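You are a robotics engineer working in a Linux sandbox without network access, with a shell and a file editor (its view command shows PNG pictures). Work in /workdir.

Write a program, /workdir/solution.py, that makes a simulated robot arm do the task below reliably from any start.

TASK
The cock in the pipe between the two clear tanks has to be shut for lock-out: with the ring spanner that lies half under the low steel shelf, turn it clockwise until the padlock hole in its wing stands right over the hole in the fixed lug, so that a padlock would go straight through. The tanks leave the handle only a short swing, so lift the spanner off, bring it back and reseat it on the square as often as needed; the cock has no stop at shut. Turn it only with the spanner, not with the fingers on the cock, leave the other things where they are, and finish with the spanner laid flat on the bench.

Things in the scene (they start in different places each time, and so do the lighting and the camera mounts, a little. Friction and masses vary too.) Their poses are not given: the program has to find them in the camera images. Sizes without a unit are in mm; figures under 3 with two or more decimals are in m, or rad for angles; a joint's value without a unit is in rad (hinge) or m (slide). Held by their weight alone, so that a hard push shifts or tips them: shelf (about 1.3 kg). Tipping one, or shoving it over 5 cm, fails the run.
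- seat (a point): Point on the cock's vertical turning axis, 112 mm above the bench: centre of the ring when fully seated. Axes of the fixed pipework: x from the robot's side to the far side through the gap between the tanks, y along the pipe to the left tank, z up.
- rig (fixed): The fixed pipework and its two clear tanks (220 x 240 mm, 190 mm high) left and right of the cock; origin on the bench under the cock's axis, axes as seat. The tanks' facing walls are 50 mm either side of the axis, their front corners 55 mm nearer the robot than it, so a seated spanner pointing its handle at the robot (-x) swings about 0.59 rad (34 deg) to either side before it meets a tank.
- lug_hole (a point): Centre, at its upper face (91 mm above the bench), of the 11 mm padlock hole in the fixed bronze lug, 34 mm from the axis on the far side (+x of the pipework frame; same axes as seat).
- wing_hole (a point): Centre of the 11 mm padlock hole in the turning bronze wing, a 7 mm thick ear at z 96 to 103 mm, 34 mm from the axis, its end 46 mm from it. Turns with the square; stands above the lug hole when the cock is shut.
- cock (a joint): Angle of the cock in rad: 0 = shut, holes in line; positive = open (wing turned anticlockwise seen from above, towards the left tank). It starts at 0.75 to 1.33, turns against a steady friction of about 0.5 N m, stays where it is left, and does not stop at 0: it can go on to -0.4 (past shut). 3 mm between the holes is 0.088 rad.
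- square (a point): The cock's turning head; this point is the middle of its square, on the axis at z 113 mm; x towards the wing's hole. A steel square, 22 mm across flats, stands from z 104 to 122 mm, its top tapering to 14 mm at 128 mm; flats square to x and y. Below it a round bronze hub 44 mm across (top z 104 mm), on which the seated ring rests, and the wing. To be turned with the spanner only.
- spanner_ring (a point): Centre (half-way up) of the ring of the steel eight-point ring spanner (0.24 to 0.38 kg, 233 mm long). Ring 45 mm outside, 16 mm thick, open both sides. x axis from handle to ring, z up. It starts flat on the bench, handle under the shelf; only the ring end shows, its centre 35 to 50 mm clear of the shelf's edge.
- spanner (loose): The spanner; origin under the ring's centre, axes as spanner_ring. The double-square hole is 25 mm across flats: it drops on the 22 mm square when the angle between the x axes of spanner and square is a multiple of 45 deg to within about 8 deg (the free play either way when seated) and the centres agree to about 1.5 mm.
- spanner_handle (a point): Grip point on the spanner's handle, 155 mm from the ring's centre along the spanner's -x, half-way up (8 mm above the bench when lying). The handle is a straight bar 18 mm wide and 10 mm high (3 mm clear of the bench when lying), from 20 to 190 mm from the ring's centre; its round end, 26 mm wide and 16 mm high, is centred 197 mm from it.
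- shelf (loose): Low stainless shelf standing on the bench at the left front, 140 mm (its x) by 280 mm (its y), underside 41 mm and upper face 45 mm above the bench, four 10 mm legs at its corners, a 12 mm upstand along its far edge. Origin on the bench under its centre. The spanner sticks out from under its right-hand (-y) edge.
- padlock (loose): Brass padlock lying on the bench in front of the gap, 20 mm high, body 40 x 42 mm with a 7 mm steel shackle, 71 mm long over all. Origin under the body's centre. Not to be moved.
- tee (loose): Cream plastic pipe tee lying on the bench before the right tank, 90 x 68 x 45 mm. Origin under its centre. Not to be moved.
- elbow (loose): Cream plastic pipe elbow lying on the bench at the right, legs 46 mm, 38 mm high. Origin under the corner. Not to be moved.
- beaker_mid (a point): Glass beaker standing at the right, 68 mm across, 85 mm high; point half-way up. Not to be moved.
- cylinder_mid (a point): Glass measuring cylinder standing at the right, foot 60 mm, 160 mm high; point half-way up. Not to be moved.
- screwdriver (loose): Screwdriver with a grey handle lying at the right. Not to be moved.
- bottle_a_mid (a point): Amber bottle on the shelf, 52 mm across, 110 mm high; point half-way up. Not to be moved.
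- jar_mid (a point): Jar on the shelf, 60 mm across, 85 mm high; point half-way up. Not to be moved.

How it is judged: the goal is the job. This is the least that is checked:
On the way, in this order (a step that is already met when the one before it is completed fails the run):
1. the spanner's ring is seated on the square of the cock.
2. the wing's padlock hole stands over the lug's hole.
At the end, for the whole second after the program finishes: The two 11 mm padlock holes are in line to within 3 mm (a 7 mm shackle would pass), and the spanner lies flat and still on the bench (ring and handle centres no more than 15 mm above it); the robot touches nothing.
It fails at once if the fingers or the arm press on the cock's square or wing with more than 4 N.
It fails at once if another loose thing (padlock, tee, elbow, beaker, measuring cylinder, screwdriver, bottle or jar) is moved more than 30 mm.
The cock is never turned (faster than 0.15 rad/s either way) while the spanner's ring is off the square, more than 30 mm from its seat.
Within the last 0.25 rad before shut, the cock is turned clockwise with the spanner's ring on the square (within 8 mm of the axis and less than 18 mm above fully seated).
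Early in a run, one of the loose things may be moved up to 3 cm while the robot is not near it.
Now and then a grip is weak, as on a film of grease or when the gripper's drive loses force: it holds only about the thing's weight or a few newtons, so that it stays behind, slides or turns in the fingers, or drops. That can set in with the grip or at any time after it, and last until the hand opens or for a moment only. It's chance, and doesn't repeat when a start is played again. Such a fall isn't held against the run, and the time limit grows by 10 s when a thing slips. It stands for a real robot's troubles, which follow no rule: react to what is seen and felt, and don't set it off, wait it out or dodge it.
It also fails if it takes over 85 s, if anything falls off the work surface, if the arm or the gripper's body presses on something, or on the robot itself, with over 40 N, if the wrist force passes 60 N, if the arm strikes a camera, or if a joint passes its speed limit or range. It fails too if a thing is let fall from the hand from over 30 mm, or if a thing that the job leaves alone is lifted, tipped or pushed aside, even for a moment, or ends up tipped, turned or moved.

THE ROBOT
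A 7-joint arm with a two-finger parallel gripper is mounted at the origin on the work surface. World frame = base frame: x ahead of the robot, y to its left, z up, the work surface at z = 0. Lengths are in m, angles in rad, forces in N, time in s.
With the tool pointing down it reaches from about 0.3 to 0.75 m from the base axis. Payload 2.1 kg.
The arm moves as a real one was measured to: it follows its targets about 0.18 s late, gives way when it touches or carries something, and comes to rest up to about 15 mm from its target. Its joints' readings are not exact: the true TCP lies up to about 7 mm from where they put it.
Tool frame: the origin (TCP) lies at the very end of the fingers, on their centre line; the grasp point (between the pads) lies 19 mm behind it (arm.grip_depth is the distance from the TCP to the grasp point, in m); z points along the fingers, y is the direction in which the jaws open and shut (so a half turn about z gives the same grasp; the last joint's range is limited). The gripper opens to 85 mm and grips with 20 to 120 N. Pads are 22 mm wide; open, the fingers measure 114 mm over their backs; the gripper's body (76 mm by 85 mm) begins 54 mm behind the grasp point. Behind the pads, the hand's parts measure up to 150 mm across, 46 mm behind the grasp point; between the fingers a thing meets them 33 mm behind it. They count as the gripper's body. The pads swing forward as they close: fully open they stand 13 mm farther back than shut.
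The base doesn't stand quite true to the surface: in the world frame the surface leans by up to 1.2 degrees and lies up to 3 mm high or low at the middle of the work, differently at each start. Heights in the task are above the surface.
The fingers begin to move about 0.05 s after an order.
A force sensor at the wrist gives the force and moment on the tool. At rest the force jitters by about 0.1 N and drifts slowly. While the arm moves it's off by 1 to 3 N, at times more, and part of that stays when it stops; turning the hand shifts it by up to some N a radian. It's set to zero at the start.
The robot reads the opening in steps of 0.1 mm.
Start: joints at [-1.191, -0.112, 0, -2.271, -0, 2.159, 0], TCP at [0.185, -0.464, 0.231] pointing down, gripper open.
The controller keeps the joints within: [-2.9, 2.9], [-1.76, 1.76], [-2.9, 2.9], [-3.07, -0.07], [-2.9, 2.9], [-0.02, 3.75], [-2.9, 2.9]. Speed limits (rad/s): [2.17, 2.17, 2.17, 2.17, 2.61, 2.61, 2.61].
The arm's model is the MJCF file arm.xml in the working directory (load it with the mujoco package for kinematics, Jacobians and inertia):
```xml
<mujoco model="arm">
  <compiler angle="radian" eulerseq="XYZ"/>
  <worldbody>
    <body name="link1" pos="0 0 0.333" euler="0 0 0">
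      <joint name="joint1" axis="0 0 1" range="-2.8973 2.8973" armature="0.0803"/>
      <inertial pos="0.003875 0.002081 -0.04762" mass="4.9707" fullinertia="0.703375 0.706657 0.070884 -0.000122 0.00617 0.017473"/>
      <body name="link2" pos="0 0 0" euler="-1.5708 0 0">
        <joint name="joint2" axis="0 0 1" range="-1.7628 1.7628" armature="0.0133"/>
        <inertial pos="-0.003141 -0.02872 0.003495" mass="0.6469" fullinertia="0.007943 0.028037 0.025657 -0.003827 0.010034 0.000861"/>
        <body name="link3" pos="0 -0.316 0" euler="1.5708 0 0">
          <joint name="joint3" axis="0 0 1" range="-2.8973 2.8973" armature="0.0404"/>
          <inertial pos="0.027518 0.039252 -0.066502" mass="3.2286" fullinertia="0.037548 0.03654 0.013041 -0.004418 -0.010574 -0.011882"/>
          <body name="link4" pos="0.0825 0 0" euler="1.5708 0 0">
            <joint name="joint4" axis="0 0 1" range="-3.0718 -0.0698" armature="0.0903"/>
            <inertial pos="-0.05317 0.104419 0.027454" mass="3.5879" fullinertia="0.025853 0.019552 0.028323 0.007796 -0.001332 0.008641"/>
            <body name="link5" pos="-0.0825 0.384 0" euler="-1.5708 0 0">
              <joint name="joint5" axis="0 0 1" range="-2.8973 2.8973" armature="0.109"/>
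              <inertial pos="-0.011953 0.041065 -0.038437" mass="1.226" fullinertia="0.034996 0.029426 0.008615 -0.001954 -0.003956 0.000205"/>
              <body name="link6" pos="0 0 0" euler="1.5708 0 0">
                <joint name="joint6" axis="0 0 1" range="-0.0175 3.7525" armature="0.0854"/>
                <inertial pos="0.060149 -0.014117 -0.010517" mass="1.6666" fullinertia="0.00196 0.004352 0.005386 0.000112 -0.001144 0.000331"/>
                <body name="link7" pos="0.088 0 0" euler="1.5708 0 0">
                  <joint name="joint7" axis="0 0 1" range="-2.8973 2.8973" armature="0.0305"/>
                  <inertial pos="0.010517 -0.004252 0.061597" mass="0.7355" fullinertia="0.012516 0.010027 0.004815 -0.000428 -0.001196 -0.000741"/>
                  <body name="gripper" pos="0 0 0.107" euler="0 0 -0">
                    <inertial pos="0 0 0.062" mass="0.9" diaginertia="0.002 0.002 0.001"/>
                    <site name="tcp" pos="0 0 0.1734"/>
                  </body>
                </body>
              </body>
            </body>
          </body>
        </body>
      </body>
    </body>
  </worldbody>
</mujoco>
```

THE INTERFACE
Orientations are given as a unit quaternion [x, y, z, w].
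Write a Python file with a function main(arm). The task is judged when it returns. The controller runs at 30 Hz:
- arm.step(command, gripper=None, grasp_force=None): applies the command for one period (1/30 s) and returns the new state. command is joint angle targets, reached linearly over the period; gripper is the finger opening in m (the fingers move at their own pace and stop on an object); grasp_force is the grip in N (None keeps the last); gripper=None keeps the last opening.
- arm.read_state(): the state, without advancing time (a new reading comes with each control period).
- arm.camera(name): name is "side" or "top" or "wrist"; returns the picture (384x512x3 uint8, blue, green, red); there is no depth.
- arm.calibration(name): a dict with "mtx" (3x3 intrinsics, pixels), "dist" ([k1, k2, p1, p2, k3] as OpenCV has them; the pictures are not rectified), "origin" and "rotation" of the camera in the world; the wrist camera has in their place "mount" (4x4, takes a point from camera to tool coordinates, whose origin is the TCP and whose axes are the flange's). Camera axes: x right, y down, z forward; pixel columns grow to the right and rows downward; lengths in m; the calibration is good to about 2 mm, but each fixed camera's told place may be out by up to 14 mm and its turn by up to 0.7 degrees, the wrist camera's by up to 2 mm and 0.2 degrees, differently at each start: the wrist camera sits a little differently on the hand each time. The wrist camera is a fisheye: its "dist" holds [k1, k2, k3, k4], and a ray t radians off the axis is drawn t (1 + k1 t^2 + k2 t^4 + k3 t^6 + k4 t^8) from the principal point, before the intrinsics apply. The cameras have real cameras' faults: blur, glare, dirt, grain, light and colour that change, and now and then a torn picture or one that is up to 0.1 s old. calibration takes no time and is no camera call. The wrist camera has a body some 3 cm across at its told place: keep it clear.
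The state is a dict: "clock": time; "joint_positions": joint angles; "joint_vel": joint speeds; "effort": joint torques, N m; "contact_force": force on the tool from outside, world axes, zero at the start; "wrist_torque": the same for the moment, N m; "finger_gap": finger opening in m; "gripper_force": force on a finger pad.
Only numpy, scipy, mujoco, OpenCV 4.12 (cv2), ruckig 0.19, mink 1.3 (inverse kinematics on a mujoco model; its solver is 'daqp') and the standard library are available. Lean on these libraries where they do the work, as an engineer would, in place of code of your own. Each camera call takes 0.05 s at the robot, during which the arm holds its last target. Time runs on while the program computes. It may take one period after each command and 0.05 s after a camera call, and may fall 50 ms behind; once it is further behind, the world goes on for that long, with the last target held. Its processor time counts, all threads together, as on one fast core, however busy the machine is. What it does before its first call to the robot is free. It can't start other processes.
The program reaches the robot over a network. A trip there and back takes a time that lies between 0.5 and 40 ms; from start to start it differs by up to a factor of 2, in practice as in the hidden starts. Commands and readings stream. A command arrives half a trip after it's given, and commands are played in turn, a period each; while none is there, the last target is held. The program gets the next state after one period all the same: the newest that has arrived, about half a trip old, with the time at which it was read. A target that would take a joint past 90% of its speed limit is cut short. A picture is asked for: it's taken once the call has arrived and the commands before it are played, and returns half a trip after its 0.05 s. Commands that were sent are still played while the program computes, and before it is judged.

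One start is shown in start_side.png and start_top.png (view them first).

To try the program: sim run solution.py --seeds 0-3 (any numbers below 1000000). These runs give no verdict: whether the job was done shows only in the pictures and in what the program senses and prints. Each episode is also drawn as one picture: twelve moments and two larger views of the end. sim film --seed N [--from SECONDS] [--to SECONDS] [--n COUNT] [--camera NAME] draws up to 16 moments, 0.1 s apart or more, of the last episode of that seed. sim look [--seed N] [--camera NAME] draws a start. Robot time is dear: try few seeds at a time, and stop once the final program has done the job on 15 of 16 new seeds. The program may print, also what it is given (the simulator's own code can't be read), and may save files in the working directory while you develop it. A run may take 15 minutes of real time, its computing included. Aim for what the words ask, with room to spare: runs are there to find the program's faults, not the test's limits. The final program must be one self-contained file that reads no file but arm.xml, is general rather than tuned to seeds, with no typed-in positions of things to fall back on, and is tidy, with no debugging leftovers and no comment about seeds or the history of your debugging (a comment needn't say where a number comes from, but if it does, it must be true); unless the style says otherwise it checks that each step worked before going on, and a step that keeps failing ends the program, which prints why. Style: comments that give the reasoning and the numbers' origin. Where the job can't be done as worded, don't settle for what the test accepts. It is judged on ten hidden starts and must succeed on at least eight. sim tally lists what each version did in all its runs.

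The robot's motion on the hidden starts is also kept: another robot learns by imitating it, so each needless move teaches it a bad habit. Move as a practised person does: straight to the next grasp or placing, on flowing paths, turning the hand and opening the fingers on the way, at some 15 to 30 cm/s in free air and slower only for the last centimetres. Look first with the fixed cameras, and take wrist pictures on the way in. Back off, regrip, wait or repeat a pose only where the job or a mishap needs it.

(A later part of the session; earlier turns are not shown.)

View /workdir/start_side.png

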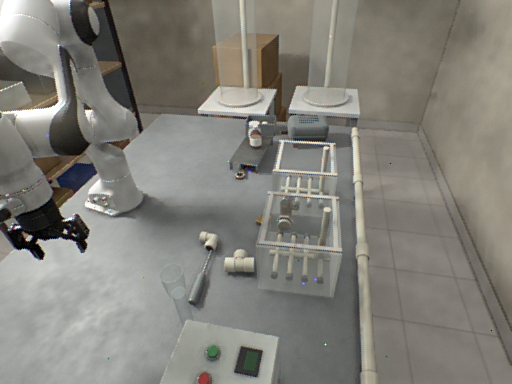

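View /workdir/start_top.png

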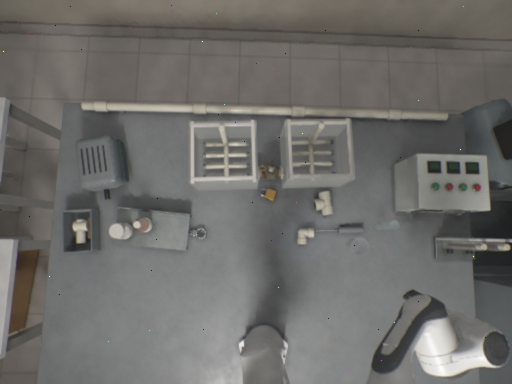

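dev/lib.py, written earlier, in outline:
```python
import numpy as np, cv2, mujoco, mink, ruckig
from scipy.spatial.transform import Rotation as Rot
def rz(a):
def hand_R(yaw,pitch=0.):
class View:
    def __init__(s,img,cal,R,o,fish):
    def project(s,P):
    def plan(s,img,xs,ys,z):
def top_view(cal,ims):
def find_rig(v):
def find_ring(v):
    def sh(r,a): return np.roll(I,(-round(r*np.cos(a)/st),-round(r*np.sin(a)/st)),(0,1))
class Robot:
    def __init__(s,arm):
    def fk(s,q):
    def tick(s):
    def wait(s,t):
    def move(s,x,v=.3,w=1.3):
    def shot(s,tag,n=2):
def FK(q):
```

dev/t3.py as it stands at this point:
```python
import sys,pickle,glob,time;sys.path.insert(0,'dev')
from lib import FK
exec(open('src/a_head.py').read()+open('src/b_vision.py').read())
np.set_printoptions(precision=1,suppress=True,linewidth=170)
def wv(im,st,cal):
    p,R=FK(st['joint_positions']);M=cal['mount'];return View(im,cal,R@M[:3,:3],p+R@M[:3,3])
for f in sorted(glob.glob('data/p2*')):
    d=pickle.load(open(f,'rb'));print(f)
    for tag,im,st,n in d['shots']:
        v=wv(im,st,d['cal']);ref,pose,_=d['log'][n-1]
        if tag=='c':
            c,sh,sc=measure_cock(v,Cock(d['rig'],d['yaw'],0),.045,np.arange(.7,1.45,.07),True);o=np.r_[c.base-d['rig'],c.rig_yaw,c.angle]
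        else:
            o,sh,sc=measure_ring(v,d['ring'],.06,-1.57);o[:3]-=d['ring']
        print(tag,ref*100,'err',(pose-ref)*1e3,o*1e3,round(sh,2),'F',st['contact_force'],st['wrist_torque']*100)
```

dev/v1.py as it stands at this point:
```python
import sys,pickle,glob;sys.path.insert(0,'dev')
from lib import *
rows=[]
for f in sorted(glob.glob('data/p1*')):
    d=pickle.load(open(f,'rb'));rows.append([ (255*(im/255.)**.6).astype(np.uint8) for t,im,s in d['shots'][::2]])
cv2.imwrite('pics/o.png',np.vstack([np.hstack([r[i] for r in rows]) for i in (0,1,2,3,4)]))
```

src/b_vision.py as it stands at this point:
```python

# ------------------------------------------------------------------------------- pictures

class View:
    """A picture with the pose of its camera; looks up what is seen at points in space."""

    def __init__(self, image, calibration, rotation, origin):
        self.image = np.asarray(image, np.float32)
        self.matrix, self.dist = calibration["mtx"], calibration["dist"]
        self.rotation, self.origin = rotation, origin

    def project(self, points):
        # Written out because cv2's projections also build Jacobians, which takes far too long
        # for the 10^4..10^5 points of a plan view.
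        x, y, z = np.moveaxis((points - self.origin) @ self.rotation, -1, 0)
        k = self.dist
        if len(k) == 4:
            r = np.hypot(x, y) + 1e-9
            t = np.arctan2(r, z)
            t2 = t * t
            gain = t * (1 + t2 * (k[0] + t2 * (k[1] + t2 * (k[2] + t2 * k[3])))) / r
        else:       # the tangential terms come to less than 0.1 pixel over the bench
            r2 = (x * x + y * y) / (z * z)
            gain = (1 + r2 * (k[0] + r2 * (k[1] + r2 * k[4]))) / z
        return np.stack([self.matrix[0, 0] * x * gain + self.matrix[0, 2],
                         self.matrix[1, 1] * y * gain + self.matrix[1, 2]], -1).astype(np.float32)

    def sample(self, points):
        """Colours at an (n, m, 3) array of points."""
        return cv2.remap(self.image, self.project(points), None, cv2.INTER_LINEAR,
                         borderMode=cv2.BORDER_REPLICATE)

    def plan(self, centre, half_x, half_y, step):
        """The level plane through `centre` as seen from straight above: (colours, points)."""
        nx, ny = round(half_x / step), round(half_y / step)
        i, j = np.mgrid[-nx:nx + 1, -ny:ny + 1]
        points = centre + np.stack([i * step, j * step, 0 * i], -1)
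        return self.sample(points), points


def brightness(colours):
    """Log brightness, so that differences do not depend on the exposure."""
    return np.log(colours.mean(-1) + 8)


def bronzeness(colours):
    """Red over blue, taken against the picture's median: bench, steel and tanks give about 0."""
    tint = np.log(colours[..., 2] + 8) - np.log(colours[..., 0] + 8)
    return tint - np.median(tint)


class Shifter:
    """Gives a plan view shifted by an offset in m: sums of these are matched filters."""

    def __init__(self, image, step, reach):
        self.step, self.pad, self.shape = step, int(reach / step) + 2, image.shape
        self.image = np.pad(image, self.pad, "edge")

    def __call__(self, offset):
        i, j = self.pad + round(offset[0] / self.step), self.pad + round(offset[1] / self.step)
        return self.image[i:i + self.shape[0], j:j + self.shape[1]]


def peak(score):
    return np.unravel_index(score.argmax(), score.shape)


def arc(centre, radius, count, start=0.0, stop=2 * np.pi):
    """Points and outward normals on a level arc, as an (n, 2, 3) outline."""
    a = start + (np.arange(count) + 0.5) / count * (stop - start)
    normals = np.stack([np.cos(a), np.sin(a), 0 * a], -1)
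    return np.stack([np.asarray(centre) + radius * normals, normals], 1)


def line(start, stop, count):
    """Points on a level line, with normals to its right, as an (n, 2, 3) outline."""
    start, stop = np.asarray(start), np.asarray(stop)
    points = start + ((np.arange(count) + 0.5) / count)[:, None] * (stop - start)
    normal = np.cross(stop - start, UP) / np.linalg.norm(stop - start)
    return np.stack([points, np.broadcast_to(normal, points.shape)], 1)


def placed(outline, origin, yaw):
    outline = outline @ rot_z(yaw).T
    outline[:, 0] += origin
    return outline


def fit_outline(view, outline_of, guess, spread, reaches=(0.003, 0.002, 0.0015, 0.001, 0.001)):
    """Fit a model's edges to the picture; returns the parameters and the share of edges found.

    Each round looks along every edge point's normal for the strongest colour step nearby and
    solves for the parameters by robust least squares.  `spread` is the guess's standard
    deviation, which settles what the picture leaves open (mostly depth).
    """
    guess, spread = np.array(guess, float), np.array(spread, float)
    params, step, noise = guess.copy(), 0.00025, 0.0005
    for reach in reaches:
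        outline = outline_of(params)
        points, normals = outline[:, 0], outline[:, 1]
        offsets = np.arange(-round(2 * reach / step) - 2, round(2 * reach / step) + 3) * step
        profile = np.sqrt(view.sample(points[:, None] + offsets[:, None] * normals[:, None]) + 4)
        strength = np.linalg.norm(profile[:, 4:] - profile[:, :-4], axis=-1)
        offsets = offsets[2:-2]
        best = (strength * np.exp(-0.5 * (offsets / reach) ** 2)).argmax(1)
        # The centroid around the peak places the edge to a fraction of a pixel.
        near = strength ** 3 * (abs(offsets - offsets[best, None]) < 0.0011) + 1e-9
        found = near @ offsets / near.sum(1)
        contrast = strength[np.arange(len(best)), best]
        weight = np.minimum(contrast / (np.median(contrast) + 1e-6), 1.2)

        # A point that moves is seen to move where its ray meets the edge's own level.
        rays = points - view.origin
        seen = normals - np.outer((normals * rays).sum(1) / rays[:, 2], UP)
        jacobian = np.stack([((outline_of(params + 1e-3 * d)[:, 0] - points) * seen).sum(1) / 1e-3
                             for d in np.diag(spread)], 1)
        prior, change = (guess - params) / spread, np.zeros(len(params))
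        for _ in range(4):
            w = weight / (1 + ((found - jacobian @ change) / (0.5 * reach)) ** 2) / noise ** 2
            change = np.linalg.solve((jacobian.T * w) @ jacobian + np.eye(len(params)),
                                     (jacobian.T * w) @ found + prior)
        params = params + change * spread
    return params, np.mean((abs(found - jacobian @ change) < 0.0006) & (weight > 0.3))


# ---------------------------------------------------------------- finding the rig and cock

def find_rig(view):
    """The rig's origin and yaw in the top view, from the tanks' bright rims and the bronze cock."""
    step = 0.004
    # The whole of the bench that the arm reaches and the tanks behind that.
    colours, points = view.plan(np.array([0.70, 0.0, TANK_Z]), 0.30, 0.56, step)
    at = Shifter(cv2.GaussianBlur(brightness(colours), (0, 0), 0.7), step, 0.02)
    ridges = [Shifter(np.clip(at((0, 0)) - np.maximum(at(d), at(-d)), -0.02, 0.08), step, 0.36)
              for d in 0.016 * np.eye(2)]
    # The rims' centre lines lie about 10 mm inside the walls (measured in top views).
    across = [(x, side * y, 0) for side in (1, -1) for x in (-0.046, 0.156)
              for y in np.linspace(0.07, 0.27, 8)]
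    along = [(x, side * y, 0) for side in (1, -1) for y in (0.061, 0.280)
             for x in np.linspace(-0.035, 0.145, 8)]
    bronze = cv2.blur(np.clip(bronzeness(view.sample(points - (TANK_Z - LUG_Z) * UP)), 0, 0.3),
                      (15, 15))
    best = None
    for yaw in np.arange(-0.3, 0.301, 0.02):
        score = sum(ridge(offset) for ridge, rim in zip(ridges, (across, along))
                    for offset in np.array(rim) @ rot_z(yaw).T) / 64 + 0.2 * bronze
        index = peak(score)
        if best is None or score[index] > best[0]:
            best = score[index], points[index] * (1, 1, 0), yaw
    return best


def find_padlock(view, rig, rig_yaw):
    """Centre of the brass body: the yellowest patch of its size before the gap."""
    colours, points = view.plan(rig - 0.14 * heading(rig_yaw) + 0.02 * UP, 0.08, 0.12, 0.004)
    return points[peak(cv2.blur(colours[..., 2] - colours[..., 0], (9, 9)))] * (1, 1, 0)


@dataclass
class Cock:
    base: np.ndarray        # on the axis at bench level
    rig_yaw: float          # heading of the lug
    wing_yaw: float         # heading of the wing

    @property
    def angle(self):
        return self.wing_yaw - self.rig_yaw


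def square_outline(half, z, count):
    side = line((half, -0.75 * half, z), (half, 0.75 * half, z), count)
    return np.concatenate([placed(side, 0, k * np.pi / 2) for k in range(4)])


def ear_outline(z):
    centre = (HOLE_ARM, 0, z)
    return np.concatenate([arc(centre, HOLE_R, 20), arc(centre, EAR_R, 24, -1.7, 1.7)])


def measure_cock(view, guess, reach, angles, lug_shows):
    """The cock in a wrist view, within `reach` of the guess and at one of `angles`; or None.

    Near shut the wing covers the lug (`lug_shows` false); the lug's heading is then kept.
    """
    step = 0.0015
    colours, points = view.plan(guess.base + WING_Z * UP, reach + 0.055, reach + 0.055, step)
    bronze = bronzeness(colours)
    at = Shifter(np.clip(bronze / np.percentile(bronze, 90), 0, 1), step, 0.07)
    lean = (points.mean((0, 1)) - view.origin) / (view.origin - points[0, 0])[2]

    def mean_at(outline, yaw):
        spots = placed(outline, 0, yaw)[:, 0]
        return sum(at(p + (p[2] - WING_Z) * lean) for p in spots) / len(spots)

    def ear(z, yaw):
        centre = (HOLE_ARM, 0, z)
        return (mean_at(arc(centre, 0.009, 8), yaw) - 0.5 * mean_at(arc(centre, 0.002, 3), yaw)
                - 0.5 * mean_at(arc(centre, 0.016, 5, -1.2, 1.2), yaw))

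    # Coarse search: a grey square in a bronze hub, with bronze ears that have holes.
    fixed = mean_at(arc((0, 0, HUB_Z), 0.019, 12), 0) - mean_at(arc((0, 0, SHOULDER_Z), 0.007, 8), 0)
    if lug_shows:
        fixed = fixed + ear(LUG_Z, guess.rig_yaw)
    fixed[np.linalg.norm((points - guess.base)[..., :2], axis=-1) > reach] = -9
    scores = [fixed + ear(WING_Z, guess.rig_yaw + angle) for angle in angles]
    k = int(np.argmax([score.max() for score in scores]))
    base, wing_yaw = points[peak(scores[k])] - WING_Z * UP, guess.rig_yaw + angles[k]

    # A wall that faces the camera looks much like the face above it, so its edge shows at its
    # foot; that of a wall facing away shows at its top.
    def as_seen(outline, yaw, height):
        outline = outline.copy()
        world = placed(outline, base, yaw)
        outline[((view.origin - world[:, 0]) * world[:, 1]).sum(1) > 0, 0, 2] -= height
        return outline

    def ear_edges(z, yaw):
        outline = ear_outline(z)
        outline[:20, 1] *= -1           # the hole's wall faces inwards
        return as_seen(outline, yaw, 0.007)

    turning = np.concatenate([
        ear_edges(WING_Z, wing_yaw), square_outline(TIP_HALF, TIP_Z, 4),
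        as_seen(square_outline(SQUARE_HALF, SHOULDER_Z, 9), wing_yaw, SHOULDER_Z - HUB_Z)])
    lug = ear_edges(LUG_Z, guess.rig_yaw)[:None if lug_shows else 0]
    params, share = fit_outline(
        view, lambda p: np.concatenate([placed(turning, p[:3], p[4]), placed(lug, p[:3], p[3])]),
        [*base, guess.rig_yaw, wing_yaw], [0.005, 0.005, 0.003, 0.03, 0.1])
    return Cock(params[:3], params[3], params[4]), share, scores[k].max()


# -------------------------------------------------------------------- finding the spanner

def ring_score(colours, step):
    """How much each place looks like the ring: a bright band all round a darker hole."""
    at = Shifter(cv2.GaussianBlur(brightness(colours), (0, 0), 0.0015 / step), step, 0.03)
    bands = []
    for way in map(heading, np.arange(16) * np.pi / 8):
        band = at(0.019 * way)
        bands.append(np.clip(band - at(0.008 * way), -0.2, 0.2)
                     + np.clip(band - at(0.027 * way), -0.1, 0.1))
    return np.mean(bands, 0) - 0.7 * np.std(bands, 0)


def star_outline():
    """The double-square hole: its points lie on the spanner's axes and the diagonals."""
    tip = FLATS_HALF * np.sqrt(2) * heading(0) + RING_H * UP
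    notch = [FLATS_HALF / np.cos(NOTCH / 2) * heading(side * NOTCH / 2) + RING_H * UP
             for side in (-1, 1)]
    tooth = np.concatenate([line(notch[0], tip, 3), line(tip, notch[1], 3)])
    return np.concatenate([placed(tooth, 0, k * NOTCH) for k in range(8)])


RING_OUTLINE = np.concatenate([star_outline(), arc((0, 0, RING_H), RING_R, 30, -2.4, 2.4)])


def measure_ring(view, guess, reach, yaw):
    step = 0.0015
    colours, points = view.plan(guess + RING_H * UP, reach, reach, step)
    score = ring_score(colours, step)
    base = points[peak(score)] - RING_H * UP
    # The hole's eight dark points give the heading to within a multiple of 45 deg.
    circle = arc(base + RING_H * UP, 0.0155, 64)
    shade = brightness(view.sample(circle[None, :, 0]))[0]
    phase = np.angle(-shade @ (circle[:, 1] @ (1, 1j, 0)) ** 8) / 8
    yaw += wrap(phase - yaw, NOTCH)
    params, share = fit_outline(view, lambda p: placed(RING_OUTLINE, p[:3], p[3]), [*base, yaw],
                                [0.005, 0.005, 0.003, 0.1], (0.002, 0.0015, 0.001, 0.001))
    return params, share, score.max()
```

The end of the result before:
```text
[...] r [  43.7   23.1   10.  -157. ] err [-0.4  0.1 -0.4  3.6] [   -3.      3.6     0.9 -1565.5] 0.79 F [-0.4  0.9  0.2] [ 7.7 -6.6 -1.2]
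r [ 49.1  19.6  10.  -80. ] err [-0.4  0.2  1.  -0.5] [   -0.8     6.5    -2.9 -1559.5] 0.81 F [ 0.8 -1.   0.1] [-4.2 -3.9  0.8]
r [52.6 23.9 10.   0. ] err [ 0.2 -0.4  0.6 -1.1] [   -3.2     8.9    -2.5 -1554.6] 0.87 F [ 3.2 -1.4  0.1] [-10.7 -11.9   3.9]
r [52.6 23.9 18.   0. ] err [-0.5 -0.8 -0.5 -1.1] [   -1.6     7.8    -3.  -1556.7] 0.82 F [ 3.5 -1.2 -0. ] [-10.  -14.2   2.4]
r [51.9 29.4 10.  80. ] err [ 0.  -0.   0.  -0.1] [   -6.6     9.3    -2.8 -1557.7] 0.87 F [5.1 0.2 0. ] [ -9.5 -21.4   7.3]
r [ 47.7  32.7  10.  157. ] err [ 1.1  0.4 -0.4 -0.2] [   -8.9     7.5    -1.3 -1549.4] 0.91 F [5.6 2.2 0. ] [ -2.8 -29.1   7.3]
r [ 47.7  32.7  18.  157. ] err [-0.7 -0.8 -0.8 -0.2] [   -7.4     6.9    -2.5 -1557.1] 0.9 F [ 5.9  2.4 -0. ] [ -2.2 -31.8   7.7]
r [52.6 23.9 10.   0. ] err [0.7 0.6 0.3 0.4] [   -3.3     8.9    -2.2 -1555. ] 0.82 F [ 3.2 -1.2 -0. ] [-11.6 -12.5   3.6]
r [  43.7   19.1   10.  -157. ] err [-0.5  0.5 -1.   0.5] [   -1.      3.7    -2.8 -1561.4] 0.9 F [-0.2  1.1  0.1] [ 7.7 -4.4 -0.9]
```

```bash
cd /workdir; cat > dev/t4.py <<'E'
import sys,pickle,glob,time;sys.path.insert(0,'dev')
from lib import FK
exec(open('src/a_head.py').read()+open('src/b_vision.py').read())
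def wv(im,st,cal):
    p,R=FK(st['joint_positions']);M=cal['mount'];return View(im,cal,R@M[:3,:3],p+R@M[:3,3])
rows=[]
for f in sorted(glob.glob('data/p2*')):
    d=pickle.load(open(f,'rb'))
    for ks,c,z in (((9,11,16,17,19,21),d['ring'],.016),((0,2,3,5,7,8),d['rig'],.103)):
      row=[]
      for k in ks:
        tag,im,st,n=d['shots'][k];o=wv(im,st,d['cal']).plan(c+z*UP,.056,.056,.0004)[0][::-1,::-1]
        row.append((255*np.clip(o/np.percentile(o,99.5),0,1)).astype(np.uint8))
      rows.append(np.hstack(row))
cv2.imwrite('pics/o.png',np.vstack(rows))
E
python dev/t4.py
```

View /workdir/pics/o.png

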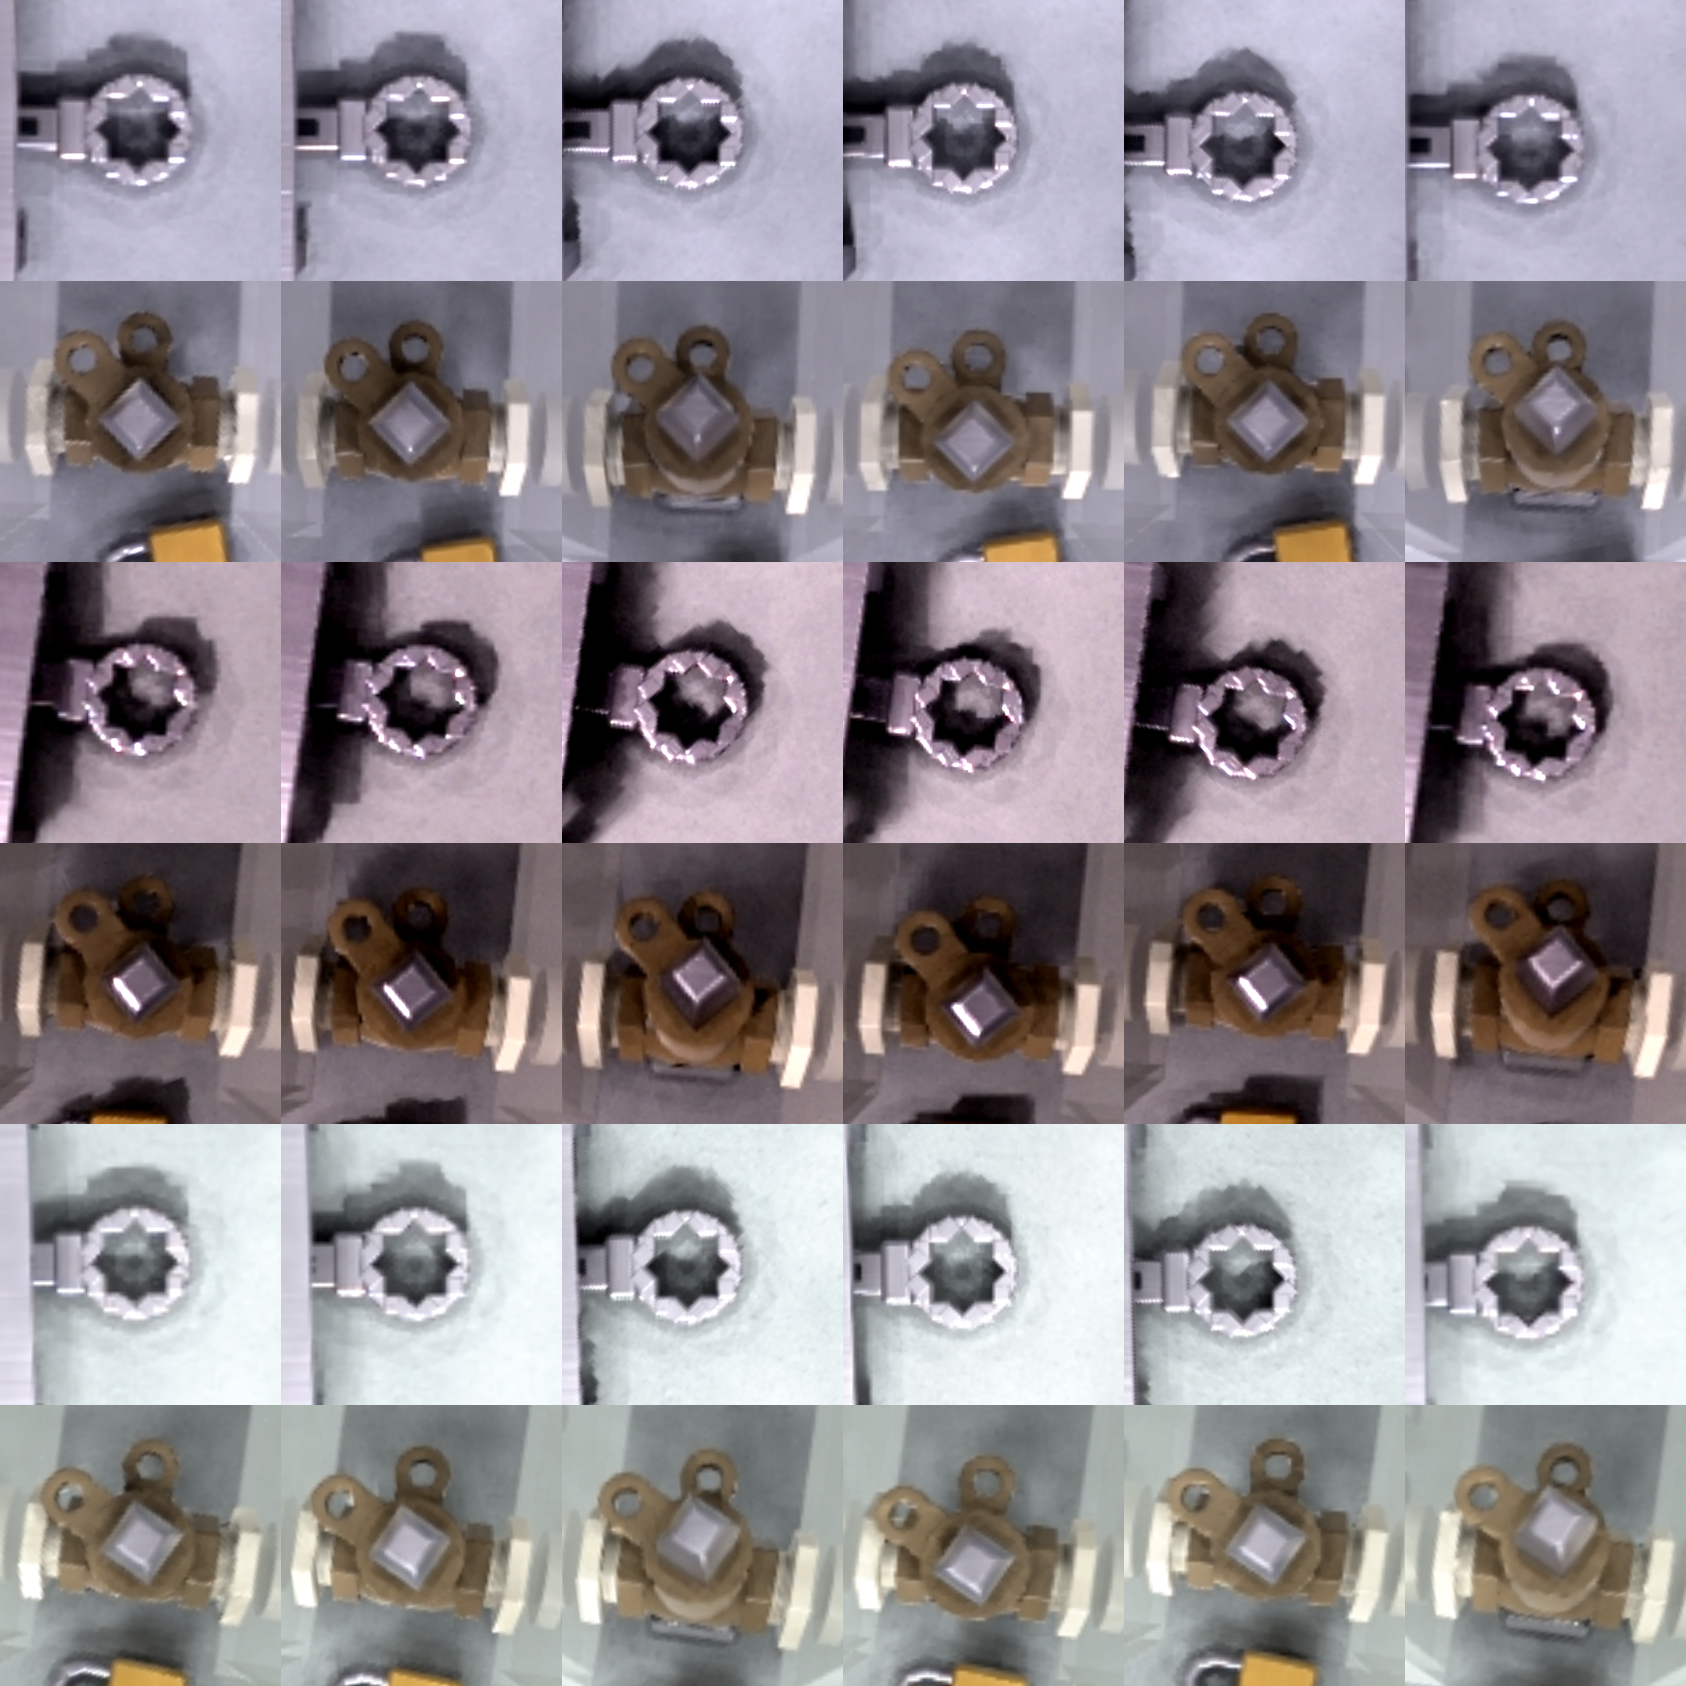

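```bash
cd /workdir; python - <<'E'
s=open('src/b_vision.py').read()
s=s.replace('''def fit_outline(''','''class EdgeSearch:
    """Scores outlines at all places within `reach` of a point by how their edges line up.

    Only an edge's direction counts, not which side is the brighter: on shiny metal that changes
    with the light.  A perfect match scores 1, clutter about 0.
    """

    STEP = 0.001

    def __init__(self, view, centre, reach, size):
        self.half = round(size / self.STEP)
        colours, points = view.plan(centre, reach + size, reach + size, self.STEP)
        self.points = points[self.half:-self.half, self.half:-self.half]
        self.colours, self.level = colours, centre[2]
        self.lean = (centre - view.origin) / (view.origin[2] - centre[2])
        tones = np.sqrt(colours + 4)
        gx, gy = cv2.Sobel(tones, -1, 0, 1), cv2.Sobel(tones, -1, 1, 0)
        xx, yy, xy = (np.einsum("ijk,ijk->ij", a, b) for a, b in ((gx, gx), (gy, gy), (gx, gy)))
        faint = 4 * np.median(xx + yy) + 0.05       # grain and shading
        self.field = cv2.GaussianBlur(np.dstack([xx - yy, 2 * xy]) / (xx + yy + faint)[..., None],
                                      (0, 0), 0.7)

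    def cells(self, points):
        """Template indices of model points, with the parallax of their heights."""
        seen = points[:, :2] + np.outer(points[:, 2] - points[0, 2] * 0 - self.model_level, self.lean[:2])
        return tuple(np.clip(np.rint(seen / self.STEP).astype(int) + self.half, 0, 2 * self.half).T)

    def score(self, outline):
        nx, ny = outline[:, 1, 0], outline[:, 1, 1]
        template = np.zeros((2 * self.half + 1, 2 * self.half + 1, 2), np.float32)
        np.add.at(template, self.cells(outline[:, 0]), np.stack([nx * nx - ny * ny, 2 * nx * ny], 1))
        return cv2.matchTemplate(self.field, template / len(outline), cv2.TM_CCORR)


def fit_outline(''')
s=s.replace('''    def __init__(self, view, centre, reach, size):
        self.half = round(size / self.STEP)
''','''    def __init__(self, view, origin, level, reach, size):
        """The model's `origin` is sought; its edges lie near `level`, within `size` of it."""
        self.half, self.level, centre = round(size / self.STEP), level, origin + level * UP
''').replace('''self.half:-self.half]
        self.colours, self.level = colours, centre[2]
''','''self.half:-self.half] - level * UP
''').replace('''    def cells(self, points):
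        """Template indices of model points, with the parallax of their heights."""
        seen = points[:, :2] + np.outer(points[:, 2] - points[0, 2] * 0 - self.model_level, self.lean[:2])
        return tuple(np.clip(np.rint(seen / self.STEP).astype(int) + self.half, 0, 2 * self.half).T)

    def score(self, outline):
        nx, ny = outline[:, 1, 0], outline[:, 1, 1]
''','''    def score(self, outline):
        points, (nx, ny, _) = outline[:, 0], outline[:, 1].T
        seen = points[:, :2] + np.outer(points[:, 2] - self.level, self.lean[:2])      # parallax
        cells = np.clip(np.rint(seen / self.STEP).astype(int) + self.half, 0, 2 * self.half)
''').replace("self.cells(outline[:, 0])","tuple(cells.T)").replace('''cv2.TM_CCORR)

''','''cv2.TM_CCORR)

    def best(self, outlines):
        """The index of the outline that matches best, and its origin."""
        scores = np.array([self.score(outline) for outline in outlines])
        index = peak(scores)
        return index[0], self.points[index[1:]]

''')
a=s.index('def square_outline');b=s.index('# -------------------------------------------------------------------- finding the spanner')
s=s[:a]+'''def square_outline(half, z, count):
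    side = line((half, -0.75 * half, z), (half, 0.75 * half, z), count)
    return np.concatenate([placed(side, 0, k * np.pi / 2) for k in range(4)])


def as_seen(outline, eye, wall):
    """An outline that tops walls `wall` high, as it shows from `eye` (in its own frame).

    A wall that faces the camera looks much like the face above it, so its edge shows at its
    foot; that of a wall facing away shows at its top.
    """
    outline = outline.copy()
    outline[((eye - outline[:, 0]) * outline[:, 1]).sum(1) > 0, 0, 2] -= wall
    return outline


def ear_outline(z, eye):
    """The wing's or the lug's end (7 mm thick) with its hole, whose wall faces inwards."""
    centre = (HOLE_ARM, 0, z)
    hole = arc(centre, HOLE_R, 20) * [[1], [-1]]
    return as_seen(np.concatenate([hole, arc(centre, EAR_R, 24, -1.7, 1.7)]), eye, 0.007)


def head_outline(eye):
    """What turns: the wing, the square and the flat of its tip."""
    square = as_seen(square_outline(SQUARE_HALF, SHOULDER_Z, 9), eye, SHOULDER_Z - HUB_Z)
    return np.concatenate([ear_outline(WING_Z, eye), square, square_outline(TIP_HALF, TIP_Z, 4)])


def measure_cock(view, guess, reach, angles, lug_shows):
    """The cock in a wrist view, within `reach` of the guess and at one of `angles`; or None.

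    Near shut the wing covers the lug (`lug_shows` false); the lug's heading is then kept.
    """
    def model(base, rig_yaw, wing_yaw):
        eye = view.origin - base
        head = head_outline(eye @ rot_z(wing_yaw))
        lug = ear_outline(LUG_Z, eye @ rot_z(rig_yaw))[:None if lug_shows else 0]
        return lambda p: np.concatenate([placed(head, p[:3], p[4]), placed(lug, p[:3], p[3])])

    # The lug's heading is only known roughly, so the search is for the head alone.
    yaws = guess.rig_yaw + angles
    eye = view.origin - guess.base
    k, base = EdgeSearch(view, guess.base, WING_Z, reach, 0.05).best(
        [placed(head_outline(eye @ rot_z(yaw)), 0, yaw) for yaw in yaws])
    start = [*base, guess.rig_yaw, yaws[k]]
    params, share = fit_outline(view, model(base, guess.rig_yaw, yaws[k]), start,
                                [0.005, 0.005, 0.003, 0.03, 0.1])
    return Cock(params[:3], params[3], params[4]), share, 0


'''+s[b:]
a=s.index('def measure_ring')
s=s[:a]+'''def measure_ring(view, guess, reach, yaw):
    yaws = yaw + np.arange(-3, 3) * NOTCH / 6
    k, base = EdgeSearch(view, guess, RING_H, reach, 0.025).best(
        [placed(RING_OUTLINE, 0, a) for a in yaws])
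    params, share = fit_outline(view, lambda p: placed(RING_OUTLINE, p[:3], p[3]), [*base, yaws[k]],
                                [0.005, 0.005, 0.003, 0.1], (0.0015, 0.001, 0.001))
    return params, share, 0

'''
open('src/b_vision.py','w').write(s)
E
cat src/a_head.py src/b_vision.py > dev/vis.py;OMP_NUM_THREADS=1 python dev/t2.py | tail -n +9 | sed 's/np.float64//g'|awk 'NR%2==0'
cat > dev/t5.py <<'E'
import sys,pickle,glob,time;sys.path.insert(0,'dev')
from lib import FK,_m as m,_d as dd
exec(open('src/a_head.py').read()+open('src/b_vision.py').read())
from scipy.optimize import least_squares
np.set_printoptions(precision=1,suppress=True,linewidth=170)
def wv(im,st,cal):
    p,R=FK(st['joint_positions']);M=cal['mount'];return View(im,cal,R@M[:3,:3],p+R@M[:3,3])
obs=[]
for i,f in enumerate(sorted(glob.glob('data/p2*'))):
    d=pickle.load(open(f,'rb'));sh_=[]
    for tag,im,st,n in d['shots']:
        v=wv(im,st,d['cal'])
        if tag=='c':
            c,sh,sc=measure_cock(v,Cock(d['rig'],d['yaw'],0),.045,np.arange(.7,1.45,.07),True);P=c.base+.105*UP;y=c.wing_yaw
        else:
            o,sh,sc=measure_ring(v,d['ring'],.06,-1.57);P=o[:3]+.016*UP;y=o[3]
        sh_.append(sh);q=st['joint_positions'];dd.qpos[:]=q;dd.qvel[:]=0;mujoco.mj_forward(m,dd)
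        Q=np.array([s['joint_positions'] for _,_,s in d['log'][:n]]);pl=Q[0].copy()
        for x in Q:pl=np.clip(pl,x-.002,x+.002)
        obs.append((i,2*i+(tag=='r'),q,(P-v.origin)@v.rotation,P,dd.qfrc_bias.copy(),(q-pl)/.002,d['cal']['mount'],heading(y)@v.rotation,y))
    print(np.array(sh_)*100)
pickle.dump(obs,open('data/obs.pkl','wb'))
P0=np.array([np.mean([o[4] for o in obs if o[1]==k],0) for k in range(6)]);Y0=np.array([np.mean([o[9] for o in obs if o[1]==k],0) for k in range(6)])
def run(use):
  def res(x):
    x=x*1e-3;pts=x[:18].reshape(6,3)+P0;off=x[18:25]*use[0];comp=x[25:32]*use[1]/30;bl=x[32:39]*use[2];mc=x[39:45]*use[3];ms=x[45:63].reshape(3,6)*use[4];ys=x[63:69]+Y0;r=[]
    for i,k,q,pc,_,g,h,M,hd,_ in obs:
        p,R=FK(q+off-comp*g-bl*h);e=mc+ms[i];Rc=R@Rotation.from_rotvec(e[3:]).as_matrix()@M[:3,:3];o=p+R@(M[:3,3]+e[:3]);c=(pts[k]-o)@Rc
        r+=list((c[:2]/c[2]*pc[2]-pc[:2])*1e3/.3)+[(c[2]-pc[2])*1e3/3];w=Rc@hd;r.append((np.arctan2(w[1],w[0])-ys[k])/.012)
    return np.r_[r,x[18:39]/.01,x[39:45]/np.r_[[.003]*3,[.01]*3],(x[45:63].reshape(3,6)/np.r_[[.001]*3,[.002]*3]).ravel()]
  s=least_squares(res,np.zeros(69),loss='soft_l1');r=s.fun[:4*len(obs)].reshape(-1,4)
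  print(use,'rms',(r[:,:2].std()*.3).round(2),(r[:,2].std()*3).round(2),(r[:,3].std()*.012).round(3),'off',s.x[18:25],'comp',s.x[25:32],'bl',s.x[32:39],'\n   mount',s.x[39:45],s.x[45:63].reshape(3,6).tolist().__len__(),s.x[45:63])
for u in ((0,0,0,1,1),(1,0,0,0,1),(1,0,0,1,1),(1,0,1,1,1),(1,1,0,1,1),(1,1,1,1,1),(1,1,1,0,1)):run(u)
E
OMP_NUM_THREADS=1 python dev/t5.py
```

```text
(Cock(base=array([ 0.6548, -0.0584, -0.0025]), rig_yaw=(-0.12162578153612774), wing_yaw=(1.0002712740323403)), (0.7285714285714285), 0) 0.23497962951660156
(Cock(base=array([ 0.6553, -0.0647, -0.0064]), rig_yaw=(-0.11723999833942839), wing_yaw=(1.0069593221807167)), (0.5357142857142857), 0) 0.2101297378540039
(array([ 0.4471,  0.2236, -0.001 , -1.6771]), (0.782051282051282), 0) 0.10897660255432129
(array([ 0.4442,  0.2243, -0.0003, -1.6837]), (0.8076923076923077), 0) 0.1087794303894043
(array([ 0.4424,  0.2305,  0.0005, -1.6779]), (0.9102564102564102), 0) 0.10957098007202148
[ 0.676 -0.052  0.   ] -0.11999999999999983
(Cock(base=array([ 0.6786, -0.0634, -0.0026]), rig_yaw=(-0.1612266639607607), wing_yaw=(1.1118045328725663)), (0.6214285714285714), 0) 0.2100355625152588
(Cock(base=array([ 0.6752, -0.067 ,  0.0025]), rig_yaw=(-0.1442311074017533), wing_yaw=(1.070381122972236)), (0.6285714285714286), 0) 0.21184301376342773
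(array([ 0.4686,  0.2481,  0.0015, -1.5597]), (0.8333333333333334), 0) 0.11025524139404297
(array([ 0.4663,  0.2491,  0.0037, -1.5471]), (0.8846153846153846), 0) 0.11092853546142578
(array([ 0.4644,  0.2547,  0.0051, -1.547 ]), (0.8974358974358975), 0) 0.10738682746887207
(Cock(base=array([0.6691, 0.0627, 0.0011]), rig_yaw=(0.04795049370011742), wing_yaw=(0.9777827345923363)), (0.7), 0) 0.23904752731323242
(Cock(base=array([ 0.6683,  0.0571, -0.0031]), rig_yaw=(0.07258709816770233), wing_yaw=(1.0510268730985155)), (0.4642857142857143), 0) 0.22390484809875488
(array([ 0.4306,  0.259 , -0.0008, -1.6333]), (0.9102564102564102), 0) 0.1259925365447998
(array([ 0.4281,  0.2596,  0.0009, -1.6381]), (0.8461538461538461), 0) 0.1256721019744873
(array([ 0.4298,  0.2649,  0.0011, -1.643 ]), (0.9102564102564102), 0) 0.12340736389160156
[81.4 72.1 71.4 79.3 76.4 81.4 79.3 76.4 77.9 78.2 87.2 76.9 82.1 84.6 84.6 78.2 87.2 85.9 79.5 84.6 79.5 79.5 75.6 84.6]
[70.  72.9 80.7 72.9 76.4 65.  67.1 60.7 66.4 75.6 87.2 84.6 87.2 94.9 87.2 82.1 84.6 84.6 80.8 85.9 84.6 80.8 87.2 94.9]
[76.4 78.6 80.  77.9 79.3 77.1 74.3 70.  73.6 92.3 88.5 89.7 84.6 88.5 89.7 79.5 82.1 87.2 82.1 87.2 89.7 91.  80.8 88.5]
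(0, 0, 0, 1, 1) rms 0.5 2.09 0.008 off [-0. -0.  0. -0. -0. -0. -0.] comp [-0. -0. -0.  0. -0.  0. -0.] bl [-0. -0. -0. -0.  0.  0.  0.] 
   mount [  2.3   1.8   1.6  -8.5 -15.5 -43. ] 3 [-0.3 -0.   0.   0.7 -0.8 -0.3  0.9  0.3  0.  -1.4  0.4 -0.1 -0.2 -0.1  0.1  0.3  0.   0. ]
(1, 0, 0, 0, 1) rms 0.2 2.17 0.008 off [  0.  -25.7   1.  -12.9  11.7  -7.6 -55.7] comp [ 0.  0.  0. -0. -0. -0. -0.] bl [ 0. -0. -0.  0.  0. -0.  0.] 
   mount [-0.  0. -0. -0. -0. -0.] 3 [-0.9  0.8  0.   0.4 -1.1 -0.   0.4  1.3  0.  -0.6 -0.8 -0.2 -0.7  0.7  0.   0.3 -0.7  0.4]
(1, 0, 0, 1, 1) rms 0.2 2.17 0.008 off [  0.  -25.8   1.  -12.6  11.4  -8.  -40.2] comp [-0.  0. -0. -0.  0.  0.  0.] bl [-0.  0.  0.  0.  0. -0. -0.] 
   mount [ -0.5   2.1   0.6   0.9  -1.6 -14.8] 3 [-0.5 -0.   0.   0.4 -0.2 -0.2  0.8  0.4  0.  -0.8  0.  -0.4 -0.3 -0.1  0.   0.4  0.1  0.3]
(1, 0, 1, 1, 1) rms 0.18 2.2 0.008 off [  0.  -20.2  -0.1 -10.5  11.2  -9.5 -39.9] comp [-0.  0. -0.  0.  0.  0.  0.] bl [-0.1 -0.5  0.9 -0.3  1.3 -0.  -0.4] 
   mount [ -0.3   2.2   0.6   1.   -2.  -14.9] 3 [-0.4 -0.1  0.   0.3 -0.3 -0.3  0.8  0.4  0.  -0.7  0.1 -0.4 -0.3 -0.1  0.   0.4  0.1  0.3]
(1, 1, 0, 1, 1) rms 0.18 2.28 0.008 off [ -0.   -4.6   1.2  -1.9  11.5  -6.5 -40.8] comp [ 0.  -9.  -2.5  1.2 -1.   1.   0. ] bl [ 0.  0.  0.  0.  0.  0. -0.] 
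   mount [ -0.8   2.    0.6   0.7  -1.7 -14.8] 3 [-0.5 -0.   0.   0.6 -0.3 -0.3  0.8  0.4  0.  -0.8  0.1 -0.4 -0.3 -0.2  0.1  0.2  0.1  0.3]
(1, 1, 1, 1, 1) rms 0.17 2.3 0.008 off [ -0.   -2.7  -0.   -2.1  11.4  -6.9 -40.4] comp [-0.  -8.9 -0.2  0.8 -0.8  0.6  0. ] bl [-0.  -0.4  0.8 -0.2  1.  -0.2 -0. ] 
   mount [ -0.8   1.9   0.5   0.5  -1.8 -15.1] 3 [-0.5 -0.  -0.   0.4 -0.3 -0.3  0.8  0.4  0.  -0.7  0.2 -0.3 -0.3 -0.2  0.1  0.3  0.1  0.3]
(1, 1, 1, 0, 1) rms 0.17 2.29 0.008 off [  0.   -2.7   0.   -2.6  11.7  -6.6 -56.3] comp [-0.  -8.9 -0.1  0.7 -0.7  0.6  0. ] bl [-0.  -0.4  0.8 -0.2  1.1 -0.2  0. ] 
   mount [-0. -0.  0.  0. -0.  0.] 3 [-1.1  0.6 -0.   0.2 -1.3 -0.1  0.1  1.1  0.  -0.8 -0.8 -0.2 -1.   0.5  0.   0.1 -0.8  0.5]
```

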